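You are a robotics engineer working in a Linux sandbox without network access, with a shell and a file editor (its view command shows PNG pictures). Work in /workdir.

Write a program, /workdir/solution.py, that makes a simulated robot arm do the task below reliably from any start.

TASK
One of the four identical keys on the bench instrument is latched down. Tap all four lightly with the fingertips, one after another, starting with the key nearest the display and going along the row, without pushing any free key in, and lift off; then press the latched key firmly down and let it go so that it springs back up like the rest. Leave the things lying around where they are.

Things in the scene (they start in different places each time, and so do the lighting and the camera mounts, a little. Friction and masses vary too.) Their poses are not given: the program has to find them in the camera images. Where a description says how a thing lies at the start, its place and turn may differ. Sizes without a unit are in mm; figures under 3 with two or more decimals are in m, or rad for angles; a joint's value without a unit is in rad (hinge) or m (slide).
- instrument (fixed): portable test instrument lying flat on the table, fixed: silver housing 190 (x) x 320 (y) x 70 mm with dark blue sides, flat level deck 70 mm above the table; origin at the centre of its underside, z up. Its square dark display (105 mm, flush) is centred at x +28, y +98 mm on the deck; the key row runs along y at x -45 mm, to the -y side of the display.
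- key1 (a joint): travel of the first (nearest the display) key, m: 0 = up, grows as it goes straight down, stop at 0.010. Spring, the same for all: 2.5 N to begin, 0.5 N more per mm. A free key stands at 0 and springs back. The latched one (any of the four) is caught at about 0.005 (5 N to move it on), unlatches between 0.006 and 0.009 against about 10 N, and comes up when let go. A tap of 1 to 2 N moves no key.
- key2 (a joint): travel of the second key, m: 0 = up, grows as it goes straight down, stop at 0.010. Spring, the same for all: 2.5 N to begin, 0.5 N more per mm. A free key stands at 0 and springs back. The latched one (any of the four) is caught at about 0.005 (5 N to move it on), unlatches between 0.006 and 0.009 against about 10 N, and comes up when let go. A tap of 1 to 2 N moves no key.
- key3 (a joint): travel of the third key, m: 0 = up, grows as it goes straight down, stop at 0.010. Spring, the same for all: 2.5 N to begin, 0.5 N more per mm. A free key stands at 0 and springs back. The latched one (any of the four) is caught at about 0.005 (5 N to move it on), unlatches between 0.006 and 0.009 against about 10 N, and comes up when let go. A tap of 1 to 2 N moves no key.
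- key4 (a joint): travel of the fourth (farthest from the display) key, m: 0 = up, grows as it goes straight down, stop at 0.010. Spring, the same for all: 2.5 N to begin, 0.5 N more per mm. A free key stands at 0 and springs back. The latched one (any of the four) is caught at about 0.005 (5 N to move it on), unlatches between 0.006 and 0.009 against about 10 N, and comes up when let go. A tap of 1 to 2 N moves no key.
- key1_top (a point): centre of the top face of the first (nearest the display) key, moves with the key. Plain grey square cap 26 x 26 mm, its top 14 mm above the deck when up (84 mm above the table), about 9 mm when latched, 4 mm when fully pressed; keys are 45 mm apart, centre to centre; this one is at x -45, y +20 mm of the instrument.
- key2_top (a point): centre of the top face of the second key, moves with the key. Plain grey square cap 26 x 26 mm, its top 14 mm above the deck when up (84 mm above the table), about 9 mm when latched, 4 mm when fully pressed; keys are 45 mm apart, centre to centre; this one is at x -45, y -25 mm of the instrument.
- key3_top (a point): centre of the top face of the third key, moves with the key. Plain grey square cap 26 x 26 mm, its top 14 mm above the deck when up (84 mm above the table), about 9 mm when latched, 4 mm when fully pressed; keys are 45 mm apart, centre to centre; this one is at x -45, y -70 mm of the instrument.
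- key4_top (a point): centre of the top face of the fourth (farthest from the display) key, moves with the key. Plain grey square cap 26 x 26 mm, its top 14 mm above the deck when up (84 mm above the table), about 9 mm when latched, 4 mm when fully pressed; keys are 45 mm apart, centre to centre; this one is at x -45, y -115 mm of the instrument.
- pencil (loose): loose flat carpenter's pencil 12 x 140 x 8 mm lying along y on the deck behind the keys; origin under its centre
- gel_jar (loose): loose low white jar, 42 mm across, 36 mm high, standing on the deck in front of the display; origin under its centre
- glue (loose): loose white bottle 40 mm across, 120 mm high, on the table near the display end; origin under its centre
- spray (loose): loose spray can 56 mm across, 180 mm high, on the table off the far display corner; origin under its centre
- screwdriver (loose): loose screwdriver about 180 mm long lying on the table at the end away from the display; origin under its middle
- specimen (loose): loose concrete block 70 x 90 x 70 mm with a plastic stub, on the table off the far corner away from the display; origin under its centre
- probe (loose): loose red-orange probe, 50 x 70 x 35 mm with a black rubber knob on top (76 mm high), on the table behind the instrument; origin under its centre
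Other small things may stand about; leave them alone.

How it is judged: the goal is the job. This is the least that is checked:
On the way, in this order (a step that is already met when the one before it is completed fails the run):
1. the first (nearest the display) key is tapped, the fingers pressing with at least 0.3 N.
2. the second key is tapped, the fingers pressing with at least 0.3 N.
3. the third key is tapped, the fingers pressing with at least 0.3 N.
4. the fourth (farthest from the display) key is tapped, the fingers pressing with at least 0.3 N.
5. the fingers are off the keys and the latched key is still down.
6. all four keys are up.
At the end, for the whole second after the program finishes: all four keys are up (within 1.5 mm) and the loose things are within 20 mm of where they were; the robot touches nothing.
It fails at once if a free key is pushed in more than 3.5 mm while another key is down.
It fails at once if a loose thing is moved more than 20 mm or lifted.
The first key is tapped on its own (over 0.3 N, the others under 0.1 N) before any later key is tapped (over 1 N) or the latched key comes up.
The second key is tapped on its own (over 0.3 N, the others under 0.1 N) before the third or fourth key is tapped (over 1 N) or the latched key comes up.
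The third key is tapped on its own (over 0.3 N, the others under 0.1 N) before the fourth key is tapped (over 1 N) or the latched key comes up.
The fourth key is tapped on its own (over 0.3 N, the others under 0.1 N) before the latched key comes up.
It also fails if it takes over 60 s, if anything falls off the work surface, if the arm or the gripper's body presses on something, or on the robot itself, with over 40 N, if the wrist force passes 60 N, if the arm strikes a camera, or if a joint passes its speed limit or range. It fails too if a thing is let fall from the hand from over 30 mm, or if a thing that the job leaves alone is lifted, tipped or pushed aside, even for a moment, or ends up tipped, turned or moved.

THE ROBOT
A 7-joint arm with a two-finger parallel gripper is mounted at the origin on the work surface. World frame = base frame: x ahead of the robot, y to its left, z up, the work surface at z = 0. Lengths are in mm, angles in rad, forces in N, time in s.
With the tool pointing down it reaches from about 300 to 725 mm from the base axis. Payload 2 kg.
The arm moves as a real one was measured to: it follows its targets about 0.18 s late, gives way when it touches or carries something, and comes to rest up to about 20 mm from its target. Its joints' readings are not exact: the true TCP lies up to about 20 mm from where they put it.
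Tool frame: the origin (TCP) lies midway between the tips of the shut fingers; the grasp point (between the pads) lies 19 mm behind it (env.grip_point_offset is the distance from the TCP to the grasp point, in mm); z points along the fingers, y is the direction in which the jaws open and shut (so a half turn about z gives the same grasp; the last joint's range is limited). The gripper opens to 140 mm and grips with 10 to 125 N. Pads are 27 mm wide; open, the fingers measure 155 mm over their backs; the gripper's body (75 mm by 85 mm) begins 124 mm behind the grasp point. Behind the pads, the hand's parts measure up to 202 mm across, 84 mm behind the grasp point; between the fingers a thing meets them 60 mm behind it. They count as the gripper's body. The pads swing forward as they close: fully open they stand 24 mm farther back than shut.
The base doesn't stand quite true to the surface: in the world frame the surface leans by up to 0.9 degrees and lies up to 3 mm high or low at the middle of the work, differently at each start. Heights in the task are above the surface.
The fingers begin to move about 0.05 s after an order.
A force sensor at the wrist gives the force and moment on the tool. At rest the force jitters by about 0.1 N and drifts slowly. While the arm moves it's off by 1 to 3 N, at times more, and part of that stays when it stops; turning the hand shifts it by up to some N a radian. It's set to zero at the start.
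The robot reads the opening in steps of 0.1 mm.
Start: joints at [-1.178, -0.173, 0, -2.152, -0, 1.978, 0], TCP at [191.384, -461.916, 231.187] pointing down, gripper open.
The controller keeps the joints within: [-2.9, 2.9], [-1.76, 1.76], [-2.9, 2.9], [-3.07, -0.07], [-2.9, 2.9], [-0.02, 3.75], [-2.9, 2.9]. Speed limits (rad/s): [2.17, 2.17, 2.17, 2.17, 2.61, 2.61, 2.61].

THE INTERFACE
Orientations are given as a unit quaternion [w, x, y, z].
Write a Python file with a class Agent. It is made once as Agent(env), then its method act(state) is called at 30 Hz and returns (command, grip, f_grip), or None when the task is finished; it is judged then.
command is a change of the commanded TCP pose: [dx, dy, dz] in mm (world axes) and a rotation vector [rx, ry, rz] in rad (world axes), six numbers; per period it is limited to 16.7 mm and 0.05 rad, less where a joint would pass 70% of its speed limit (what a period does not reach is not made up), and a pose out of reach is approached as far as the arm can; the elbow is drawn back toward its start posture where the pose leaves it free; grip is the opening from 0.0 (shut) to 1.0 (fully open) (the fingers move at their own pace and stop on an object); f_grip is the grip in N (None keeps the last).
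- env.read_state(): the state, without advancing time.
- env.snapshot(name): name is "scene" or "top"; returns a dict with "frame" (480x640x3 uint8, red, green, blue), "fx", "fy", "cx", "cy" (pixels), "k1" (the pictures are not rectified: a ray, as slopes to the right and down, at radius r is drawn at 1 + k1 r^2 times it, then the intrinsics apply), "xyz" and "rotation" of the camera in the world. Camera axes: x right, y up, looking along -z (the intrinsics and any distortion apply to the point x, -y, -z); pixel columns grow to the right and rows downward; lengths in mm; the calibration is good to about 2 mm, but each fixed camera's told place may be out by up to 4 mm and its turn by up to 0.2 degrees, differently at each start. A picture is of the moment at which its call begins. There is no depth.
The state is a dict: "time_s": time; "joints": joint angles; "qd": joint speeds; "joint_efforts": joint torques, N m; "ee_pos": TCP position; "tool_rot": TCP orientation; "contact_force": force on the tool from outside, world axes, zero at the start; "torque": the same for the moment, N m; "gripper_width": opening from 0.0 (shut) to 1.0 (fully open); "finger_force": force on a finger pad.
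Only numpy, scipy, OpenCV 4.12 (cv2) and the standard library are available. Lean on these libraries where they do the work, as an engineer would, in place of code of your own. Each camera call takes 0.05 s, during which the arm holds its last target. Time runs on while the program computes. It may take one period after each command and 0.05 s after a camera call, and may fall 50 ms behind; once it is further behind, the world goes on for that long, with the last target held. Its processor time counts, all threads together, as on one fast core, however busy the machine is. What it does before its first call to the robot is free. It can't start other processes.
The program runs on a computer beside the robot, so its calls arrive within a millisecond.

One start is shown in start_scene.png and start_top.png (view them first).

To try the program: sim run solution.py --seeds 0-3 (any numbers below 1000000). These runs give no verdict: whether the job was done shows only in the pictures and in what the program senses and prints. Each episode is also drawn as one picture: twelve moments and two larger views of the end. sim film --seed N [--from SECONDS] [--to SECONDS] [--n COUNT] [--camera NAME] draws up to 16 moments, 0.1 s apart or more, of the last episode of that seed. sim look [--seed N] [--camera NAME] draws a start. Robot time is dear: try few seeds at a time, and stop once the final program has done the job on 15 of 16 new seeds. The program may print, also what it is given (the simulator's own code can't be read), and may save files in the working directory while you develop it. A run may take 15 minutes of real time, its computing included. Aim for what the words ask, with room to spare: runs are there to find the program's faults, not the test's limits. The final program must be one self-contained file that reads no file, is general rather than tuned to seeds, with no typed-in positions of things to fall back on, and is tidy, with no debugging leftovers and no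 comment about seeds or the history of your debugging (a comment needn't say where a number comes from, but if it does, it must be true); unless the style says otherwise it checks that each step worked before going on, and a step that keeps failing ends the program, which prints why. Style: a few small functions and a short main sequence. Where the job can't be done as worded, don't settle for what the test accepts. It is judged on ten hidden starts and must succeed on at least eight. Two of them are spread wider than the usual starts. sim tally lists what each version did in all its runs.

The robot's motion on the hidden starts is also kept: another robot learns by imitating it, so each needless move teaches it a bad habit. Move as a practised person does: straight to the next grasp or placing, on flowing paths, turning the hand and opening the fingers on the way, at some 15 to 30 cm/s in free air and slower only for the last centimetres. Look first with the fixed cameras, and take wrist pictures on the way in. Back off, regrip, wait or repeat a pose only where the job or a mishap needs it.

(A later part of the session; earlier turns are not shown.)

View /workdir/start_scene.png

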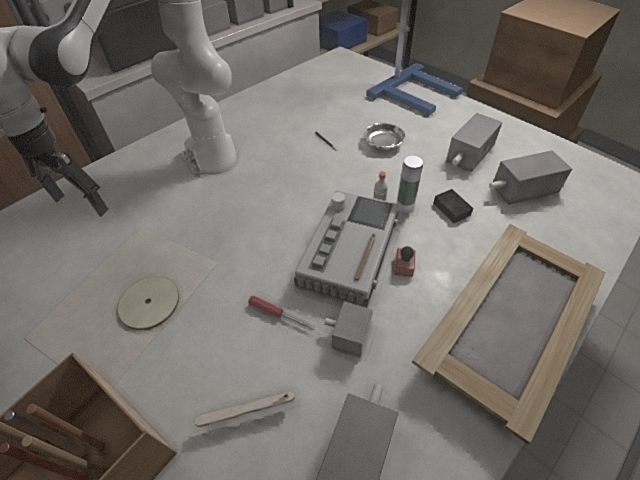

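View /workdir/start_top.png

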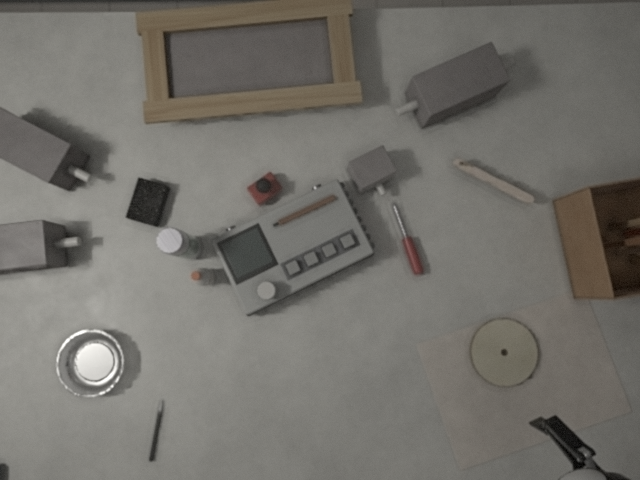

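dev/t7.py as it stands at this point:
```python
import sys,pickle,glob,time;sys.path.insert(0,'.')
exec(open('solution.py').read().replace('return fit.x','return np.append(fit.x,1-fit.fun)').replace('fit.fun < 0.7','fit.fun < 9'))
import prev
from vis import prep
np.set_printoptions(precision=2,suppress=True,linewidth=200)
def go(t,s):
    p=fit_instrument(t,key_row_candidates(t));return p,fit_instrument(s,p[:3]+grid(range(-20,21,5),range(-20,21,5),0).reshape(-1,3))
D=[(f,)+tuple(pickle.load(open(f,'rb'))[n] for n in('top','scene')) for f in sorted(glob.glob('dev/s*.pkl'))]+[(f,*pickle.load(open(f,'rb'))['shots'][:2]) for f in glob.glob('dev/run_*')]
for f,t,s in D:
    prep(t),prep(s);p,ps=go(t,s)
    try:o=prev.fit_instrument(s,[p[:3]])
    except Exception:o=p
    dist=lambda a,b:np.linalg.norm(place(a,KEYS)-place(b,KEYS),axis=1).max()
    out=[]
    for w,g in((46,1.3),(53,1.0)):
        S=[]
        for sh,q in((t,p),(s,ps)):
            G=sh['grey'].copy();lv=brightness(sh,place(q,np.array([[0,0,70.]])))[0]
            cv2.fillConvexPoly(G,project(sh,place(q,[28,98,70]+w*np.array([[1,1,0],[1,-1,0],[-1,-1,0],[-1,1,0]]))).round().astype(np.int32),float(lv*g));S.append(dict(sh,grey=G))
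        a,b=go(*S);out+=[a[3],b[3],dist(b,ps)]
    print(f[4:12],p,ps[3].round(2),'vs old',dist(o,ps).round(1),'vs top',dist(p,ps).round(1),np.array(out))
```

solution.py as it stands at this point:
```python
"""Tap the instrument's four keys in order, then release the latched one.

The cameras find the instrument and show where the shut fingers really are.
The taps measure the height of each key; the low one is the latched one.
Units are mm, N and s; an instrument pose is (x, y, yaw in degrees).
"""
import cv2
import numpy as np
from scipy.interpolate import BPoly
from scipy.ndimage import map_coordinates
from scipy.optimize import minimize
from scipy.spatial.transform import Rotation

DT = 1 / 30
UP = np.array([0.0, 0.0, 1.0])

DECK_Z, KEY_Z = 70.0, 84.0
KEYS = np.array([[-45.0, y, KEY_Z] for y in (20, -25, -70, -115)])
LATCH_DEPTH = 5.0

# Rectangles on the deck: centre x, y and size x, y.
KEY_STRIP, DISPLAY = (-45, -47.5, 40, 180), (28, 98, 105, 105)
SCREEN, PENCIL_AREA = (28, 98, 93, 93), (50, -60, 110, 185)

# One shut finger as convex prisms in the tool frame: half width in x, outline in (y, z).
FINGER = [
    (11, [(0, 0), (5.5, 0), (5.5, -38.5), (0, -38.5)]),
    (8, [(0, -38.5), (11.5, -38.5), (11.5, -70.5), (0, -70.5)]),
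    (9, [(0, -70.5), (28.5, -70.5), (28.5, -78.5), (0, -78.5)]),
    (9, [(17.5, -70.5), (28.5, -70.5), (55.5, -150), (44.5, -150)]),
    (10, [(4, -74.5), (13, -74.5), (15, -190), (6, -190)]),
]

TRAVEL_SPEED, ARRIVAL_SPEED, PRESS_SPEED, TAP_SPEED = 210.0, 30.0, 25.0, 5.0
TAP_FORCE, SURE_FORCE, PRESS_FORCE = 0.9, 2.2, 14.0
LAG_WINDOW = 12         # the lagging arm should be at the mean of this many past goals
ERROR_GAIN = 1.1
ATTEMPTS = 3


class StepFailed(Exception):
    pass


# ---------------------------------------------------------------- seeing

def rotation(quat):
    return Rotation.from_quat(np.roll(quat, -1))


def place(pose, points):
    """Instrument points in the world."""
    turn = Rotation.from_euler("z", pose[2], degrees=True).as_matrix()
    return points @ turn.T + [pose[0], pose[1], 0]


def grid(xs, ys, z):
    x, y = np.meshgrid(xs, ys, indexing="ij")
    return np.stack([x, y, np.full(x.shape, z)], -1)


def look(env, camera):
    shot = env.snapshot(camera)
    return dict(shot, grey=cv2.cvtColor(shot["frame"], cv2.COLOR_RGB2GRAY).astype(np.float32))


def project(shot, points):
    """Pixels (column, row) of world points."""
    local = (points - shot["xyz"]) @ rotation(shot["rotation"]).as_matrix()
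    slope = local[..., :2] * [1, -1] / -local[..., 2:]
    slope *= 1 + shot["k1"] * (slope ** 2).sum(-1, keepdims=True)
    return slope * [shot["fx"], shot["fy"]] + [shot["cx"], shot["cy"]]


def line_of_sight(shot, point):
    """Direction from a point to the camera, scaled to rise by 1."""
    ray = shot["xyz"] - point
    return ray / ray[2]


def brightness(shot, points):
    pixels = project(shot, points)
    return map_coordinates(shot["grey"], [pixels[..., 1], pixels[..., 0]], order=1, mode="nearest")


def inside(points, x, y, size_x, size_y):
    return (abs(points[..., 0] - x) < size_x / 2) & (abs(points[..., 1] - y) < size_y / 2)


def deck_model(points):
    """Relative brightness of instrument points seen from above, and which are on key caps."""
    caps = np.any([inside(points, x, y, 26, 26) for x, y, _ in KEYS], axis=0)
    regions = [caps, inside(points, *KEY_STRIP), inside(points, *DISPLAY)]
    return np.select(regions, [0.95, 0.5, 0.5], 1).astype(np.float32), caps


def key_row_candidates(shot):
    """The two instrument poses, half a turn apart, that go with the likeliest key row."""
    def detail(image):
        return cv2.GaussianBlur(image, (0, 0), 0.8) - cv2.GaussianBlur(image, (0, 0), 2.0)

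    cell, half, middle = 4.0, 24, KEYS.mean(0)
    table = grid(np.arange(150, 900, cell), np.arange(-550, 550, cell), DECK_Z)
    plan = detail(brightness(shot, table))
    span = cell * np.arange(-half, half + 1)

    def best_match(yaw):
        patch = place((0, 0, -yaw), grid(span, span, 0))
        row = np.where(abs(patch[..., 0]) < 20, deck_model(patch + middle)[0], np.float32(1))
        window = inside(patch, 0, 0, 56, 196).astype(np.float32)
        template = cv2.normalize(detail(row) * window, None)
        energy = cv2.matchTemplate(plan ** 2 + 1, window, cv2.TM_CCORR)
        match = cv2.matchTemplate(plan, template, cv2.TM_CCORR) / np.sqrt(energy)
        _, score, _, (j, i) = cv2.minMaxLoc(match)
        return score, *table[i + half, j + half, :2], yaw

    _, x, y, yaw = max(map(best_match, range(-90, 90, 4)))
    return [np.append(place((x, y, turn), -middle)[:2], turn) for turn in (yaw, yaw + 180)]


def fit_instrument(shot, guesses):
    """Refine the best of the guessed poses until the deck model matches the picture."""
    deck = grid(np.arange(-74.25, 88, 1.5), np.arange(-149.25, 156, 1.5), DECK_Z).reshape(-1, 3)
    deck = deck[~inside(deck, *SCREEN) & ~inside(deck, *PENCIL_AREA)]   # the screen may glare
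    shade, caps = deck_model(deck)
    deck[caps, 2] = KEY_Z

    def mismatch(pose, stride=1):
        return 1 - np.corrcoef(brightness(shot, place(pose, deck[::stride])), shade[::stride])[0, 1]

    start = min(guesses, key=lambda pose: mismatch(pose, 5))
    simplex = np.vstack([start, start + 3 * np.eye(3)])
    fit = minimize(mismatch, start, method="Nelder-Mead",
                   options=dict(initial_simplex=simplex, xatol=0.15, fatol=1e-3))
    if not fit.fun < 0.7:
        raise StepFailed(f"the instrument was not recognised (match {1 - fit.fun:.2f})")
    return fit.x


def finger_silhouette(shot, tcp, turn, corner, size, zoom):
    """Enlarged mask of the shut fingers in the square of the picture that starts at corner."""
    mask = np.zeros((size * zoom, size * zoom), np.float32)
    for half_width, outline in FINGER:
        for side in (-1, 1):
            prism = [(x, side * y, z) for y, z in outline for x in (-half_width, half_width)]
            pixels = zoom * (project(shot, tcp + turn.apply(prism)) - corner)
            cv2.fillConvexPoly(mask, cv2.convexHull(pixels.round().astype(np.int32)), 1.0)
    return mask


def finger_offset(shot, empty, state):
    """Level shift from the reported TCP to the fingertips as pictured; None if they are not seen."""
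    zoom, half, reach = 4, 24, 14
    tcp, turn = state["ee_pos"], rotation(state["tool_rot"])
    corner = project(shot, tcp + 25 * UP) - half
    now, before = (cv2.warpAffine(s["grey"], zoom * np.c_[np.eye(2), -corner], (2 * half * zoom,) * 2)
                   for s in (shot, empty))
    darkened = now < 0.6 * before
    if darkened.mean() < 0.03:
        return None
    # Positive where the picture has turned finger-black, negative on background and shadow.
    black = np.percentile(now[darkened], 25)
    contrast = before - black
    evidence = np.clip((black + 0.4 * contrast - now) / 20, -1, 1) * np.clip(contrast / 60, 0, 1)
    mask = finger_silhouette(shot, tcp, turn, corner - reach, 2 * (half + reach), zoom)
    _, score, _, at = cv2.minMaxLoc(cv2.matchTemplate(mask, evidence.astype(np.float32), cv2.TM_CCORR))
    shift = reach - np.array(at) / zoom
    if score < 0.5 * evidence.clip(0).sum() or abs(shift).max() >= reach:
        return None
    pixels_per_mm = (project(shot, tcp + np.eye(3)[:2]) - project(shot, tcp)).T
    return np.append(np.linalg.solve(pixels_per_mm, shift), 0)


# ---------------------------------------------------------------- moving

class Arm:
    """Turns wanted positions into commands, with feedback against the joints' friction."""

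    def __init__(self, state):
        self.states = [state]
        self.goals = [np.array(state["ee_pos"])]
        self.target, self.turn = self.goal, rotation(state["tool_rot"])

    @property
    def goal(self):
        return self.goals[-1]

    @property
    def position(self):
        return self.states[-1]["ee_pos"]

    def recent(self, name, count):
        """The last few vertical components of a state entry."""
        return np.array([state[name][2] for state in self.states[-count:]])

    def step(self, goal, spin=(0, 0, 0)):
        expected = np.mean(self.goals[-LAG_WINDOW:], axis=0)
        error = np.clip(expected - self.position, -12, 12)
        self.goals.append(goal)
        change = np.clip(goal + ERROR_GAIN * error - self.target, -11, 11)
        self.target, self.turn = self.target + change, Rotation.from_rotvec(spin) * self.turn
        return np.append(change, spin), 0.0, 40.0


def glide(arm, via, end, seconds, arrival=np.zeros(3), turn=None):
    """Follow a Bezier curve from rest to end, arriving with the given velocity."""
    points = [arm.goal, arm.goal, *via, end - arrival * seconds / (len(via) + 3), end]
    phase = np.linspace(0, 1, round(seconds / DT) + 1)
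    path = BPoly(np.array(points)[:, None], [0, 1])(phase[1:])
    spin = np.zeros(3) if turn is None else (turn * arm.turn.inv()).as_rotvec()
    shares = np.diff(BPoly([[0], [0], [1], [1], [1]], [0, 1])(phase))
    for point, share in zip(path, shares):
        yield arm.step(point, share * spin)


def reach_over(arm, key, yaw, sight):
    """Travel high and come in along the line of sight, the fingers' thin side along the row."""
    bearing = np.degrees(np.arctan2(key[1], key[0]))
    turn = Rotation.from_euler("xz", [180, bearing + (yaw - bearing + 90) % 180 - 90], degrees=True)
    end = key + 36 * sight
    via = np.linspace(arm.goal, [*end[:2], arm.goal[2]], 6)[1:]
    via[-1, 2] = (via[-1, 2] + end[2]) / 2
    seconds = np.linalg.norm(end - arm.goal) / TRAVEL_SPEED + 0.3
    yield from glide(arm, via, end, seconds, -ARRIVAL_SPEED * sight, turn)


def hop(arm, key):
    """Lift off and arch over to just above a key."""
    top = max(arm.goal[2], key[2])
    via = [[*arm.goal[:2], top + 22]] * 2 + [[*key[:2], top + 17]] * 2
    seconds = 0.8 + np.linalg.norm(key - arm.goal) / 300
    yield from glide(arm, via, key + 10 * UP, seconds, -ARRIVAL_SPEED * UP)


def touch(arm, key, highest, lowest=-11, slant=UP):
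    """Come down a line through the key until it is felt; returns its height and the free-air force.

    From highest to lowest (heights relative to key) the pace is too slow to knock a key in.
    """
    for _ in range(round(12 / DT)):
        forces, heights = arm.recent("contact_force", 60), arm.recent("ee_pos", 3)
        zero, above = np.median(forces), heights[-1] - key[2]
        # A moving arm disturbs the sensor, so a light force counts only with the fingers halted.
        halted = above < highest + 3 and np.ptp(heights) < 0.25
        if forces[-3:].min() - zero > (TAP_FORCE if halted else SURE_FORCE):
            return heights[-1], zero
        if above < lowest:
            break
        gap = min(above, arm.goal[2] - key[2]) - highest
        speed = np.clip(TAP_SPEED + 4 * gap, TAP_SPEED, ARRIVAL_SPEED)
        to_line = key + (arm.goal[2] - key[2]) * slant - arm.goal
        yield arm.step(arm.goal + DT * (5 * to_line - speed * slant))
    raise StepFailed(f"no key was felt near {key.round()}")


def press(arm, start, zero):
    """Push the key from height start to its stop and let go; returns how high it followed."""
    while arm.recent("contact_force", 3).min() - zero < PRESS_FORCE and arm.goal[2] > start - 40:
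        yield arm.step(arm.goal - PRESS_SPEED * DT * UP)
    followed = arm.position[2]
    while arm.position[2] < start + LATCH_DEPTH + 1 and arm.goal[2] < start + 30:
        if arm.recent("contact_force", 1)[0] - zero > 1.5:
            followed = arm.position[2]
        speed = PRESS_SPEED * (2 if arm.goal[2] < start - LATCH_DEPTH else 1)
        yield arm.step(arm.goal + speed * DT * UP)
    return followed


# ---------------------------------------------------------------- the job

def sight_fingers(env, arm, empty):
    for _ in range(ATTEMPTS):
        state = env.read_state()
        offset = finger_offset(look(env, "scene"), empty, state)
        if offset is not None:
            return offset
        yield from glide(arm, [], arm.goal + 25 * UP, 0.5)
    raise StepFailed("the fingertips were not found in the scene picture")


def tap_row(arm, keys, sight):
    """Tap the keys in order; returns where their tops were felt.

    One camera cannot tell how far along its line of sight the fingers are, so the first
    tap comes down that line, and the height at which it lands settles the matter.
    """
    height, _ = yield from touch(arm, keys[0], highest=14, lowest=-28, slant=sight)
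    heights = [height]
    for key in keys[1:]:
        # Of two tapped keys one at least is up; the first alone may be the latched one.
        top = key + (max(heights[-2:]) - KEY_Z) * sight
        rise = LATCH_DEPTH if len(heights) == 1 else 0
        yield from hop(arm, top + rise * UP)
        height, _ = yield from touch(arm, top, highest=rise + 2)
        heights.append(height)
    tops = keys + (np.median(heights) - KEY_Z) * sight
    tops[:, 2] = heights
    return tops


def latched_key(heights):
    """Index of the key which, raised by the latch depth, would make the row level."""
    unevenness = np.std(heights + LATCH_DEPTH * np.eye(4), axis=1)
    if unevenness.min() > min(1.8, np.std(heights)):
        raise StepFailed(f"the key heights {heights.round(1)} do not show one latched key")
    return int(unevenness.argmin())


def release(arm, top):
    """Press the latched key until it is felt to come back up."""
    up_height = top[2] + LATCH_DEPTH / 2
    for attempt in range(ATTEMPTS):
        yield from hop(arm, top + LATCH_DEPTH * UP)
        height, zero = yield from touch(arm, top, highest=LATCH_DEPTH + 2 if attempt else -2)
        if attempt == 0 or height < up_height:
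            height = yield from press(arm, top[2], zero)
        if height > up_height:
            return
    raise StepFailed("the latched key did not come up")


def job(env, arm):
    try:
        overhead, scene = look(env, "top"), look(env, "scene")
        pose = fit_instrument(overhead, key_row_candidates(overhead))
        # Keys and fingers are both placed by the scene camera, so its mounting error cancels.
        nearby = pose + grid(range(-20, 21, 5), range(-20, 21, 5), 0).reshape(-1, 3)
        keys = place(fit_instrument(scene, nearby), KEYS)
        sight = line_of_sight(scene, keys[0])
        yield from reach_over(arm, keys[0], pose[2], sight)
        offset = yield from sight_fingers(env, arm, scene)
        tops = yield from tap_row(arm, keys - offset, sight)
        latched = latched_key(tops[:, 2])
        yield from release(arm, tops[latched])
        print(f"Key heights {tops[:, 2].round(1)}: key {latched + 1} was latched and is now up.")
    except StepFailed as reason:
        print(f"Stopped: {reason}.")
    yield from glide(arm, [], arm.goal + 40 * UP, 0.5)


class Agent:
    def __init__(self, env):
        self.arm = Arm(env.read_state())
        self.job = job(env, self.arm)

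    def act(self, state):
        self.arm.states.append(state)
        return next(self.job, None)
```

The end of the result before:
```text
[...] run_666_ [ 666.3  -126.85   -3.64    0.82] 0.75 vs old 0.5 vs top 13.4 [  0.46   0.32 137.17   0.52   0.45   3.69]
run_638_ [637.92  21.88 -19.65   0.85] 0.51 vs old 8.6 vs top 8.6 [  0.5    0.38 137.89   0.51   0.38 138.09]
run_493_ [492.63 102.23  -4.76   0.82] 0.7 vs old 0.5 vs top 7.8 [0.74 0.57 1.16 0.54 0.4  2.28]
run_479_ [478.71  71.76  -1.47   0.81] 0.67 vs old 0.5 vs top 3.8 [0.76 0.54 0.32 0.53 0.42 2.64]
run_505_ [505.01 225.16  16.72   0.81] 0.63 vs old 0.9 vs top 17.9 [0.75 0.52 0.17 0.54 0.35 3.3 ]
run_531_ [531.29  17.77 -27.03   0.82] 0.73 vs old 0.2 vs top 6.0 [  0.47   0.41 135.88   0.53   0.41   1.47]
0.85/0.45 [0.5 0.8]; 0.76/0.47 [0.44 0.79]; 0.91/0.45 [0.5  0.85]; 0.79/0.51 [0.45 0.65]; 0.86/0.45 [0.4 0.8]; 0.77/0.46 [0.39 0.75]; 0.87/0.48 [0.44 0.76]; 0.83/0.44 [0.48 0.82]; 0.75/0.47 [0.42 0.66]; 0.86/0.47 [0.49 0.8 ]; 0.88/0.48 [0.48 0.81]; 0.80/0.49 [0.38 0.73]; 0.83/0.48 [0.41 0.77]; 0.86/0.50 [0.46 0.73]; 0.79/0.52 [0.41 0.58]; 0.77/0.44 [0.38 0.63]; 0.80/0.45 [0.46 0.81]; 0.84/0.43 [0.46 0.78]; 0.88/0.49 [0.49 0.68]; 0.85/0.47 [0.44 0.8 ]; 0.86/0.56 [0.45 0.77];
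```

```bash
cd /workdir; python3 - <<'E'
s=open('solution.py').read()
def rep(a,b):
    global s
    assert a in s,a
    s=s.replace(a,b)
a=s.index('    start = min(guesses');b=s.index('    if not fit.fun')
s=s[:a]+'''    def refine(guess):
        nearby = guess + grid(range(-20, 21, 5), range(-20, 21, 5), 0).reshape(-1, 3)
        start = min(nearby, key=lambda pose: mismatch(pose, 5))
        simplex = np.vstack([start, start + 3 * np.eye(3)])
        return minimize(mismatch, start, method="Nelder-Mead",
                        options=dict(initial_simplex=simplex, xatol=0.15, fatol=1e-3))

    fit = min(map(refine, guesses), key=lambda result: result.fun)
'''+s[b:]
rep('Refine the best of the guessed poses until the deck model matches the picture.','The pose, near one of the guesses, at which the deck model best matches the picture.')
rep('''        nearby = pose + grid(range(-20, 21, 5), range(-20, 21, 5), 0).reshape(-1, 3)
''','');rep('(scene, nearby)','(scene, [pose])')
rep('210.0, 30.0, 25.0, 5.0','210.0, 30.0, 25.0, 4.5')
open('solution.py','w').write(s)
E
sed -i 's/p\[:3\]+grid.*reshape(-1,3))/[p[:3]])/' dev/t7.py; python3 dev/t7.py | cut -c1-10,40-; mv dev/run_* dev/old;  (cat solution.py; echo SNAP=False; cat dev/wrap.py) > dev/logged.py; sim run dev/logged.py --seeds 100; mv run_* dev/old
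```

```text
s0.pkl [ 5] 0.75 vs old 0.4 vs top 10.1 [0.81 0.65 0.35 0.55 0.4  2.23]
s1.pkl [6376 vs old 0.1 vs top 7.8 [0.79 0.61 0.23 0.53 0.46 1.22]
s10.pkl [6.77 vs old 0.2 vs top 6.8 [0.83 0.67 0.32 0.57 0.48 2.67]
s100.pkl [0.51 vs old 8.8 vs top 8.8 [0.81 0.46 0.26 0.56 0.39 1.27]
s11.pkl [6.79 vs old 0.2 vs top 4.7 [0.78 0.72 0.42 0.56 0.49 1.56]
s12.pkl [6.73 vs old 0.4 vs top 2.2 [0.79 0.55 0.34 0.53 0.44 1.97]
s13.pkl [ 3] 0.78 vs old 0.5 vs top 10.0 [0.79 0.75 0.25 0.53 0.49 4.34]
s14.pkl [5.75 vs old 0.3 vs top 0.9 [0.79 0.66 0.26 0.55 0.46 1.24]
s15.pkl [4.61 vs old 5.1 vs top 5.1 [0.74 0.52 0.37 0.5  0.4  1.23]
s16.pkl [5.74 vs old 0.5 vs top 4.2 [0.79 0.65 0.35 0.55 0.47 4.87]
s17.pkl [4.79 vs old 0.1 vs top 8.3 [0.81 0.74 0.36 0.56 0.48 3.97]
s18.pkl [5.6 vs old 0.6 vs top 7.9 [0.74 0.51 0.27 0.52 0.37 1.13]
s19.pkl [5.58 vs old 0.4 vs top 6.5 [0.72 0.47 0.34 0.49 0.36 2.67]
s2.pkl [6176 vs old 0.1 vs top 5.7 [0.79 0.63 0.25 0.53 0.44 1.3 ]
s3.pkl [5072 vs old 0.3 vs top 3.4 [0.77 0.62 0.33 0.53 0.43 2.05]
s4.pkl [547 vs old 0.5 vs top 8.1 [0.71 0.57 0.31 0.5  0.43 2.13]
s5.pkl [5075 vs old 0.3 vs top 2.5 [0.79 0.7  0.62 0.55 0.45 2.05]
s6.pkl [6679 vs old 0.3 vs top 3.0 [0.82 0.74 0.56 0.58 0.5  2.58]
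s7.pkl [6075 vs old 0.1 vs top 6.3 [0.8  0.66 0.55 0.57 0.47 1.35]
s8.pkl [6471 vs old 0.3 vs top 4.8 [0.78 0.64 0.75 0.54 0.42 1.67]
s9.pkl [ 5] 0.74 vs old 0.1 vs top 10.4 [0.79 0.65 0.28 0.54 0.44 1.55]
run_666_ [82] 0.75 vs old 0.5 vs top 13.5 [0.76 0.68 0.44 0.52 0.45 3.57]
run_638_ [0.51 vs old 8.8 vs top 8.8 [0.81 0.46 0.26 0.56 0.39 1.27]
run_493_ [0.7 vs old 0.5 vs top 7.8 [0.74 0.57 1.16 0.54 0.4  2.28]
run_479_ [0.67 vs old 0.5 vs top 3.8 [0.76 0.54 0.35 0.53 0.42 2.64]
run_505_ [0.63 vs old 0.9 vs top 17.8 [0.75 0.52 0.26 0.54 0.35 3.36]
run_531_ [0.73 vs old 0.5 vs top 6.0 [0.78 0.68 0.35 0.53 0.41 1.47]
seed 100: ran (20.94 s, 0.21 s of it while the program computed)
  peaks (forces smoothed over 0.04 s; joint_speed as a share of its limit): {'wrist_N': 19.45, 'joint_speed': 0.23}
  printed:
    pose [638.  22. -20.] offset [-5.   8.4  0. ]
    press depth 5.6 followed 4.2
    Key heights [91.3 91.5 86.6 91.6]: key 3 was latched and is now up.
    t 6.3 peak 1.90 v -1.2 sink 0.01 dur 0.30 err [ 2.7 -2.4]
    t 9.6 peak 2.09 v 6.9 sink 0.05 dur 0.33 err [-0.9 -1.4]
    t 13.1 peak 2.35 v 6.5 sink 0.07 dur 0.37 err [-0.9 -0.8]
    t 15.4 peak 2.41 v 6.6 sink 0.04 dur 0.33 err [-1.3 -1.7]
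seed 100 drawn, picture: /workdir/pics/film_37_100.png
1 run
```

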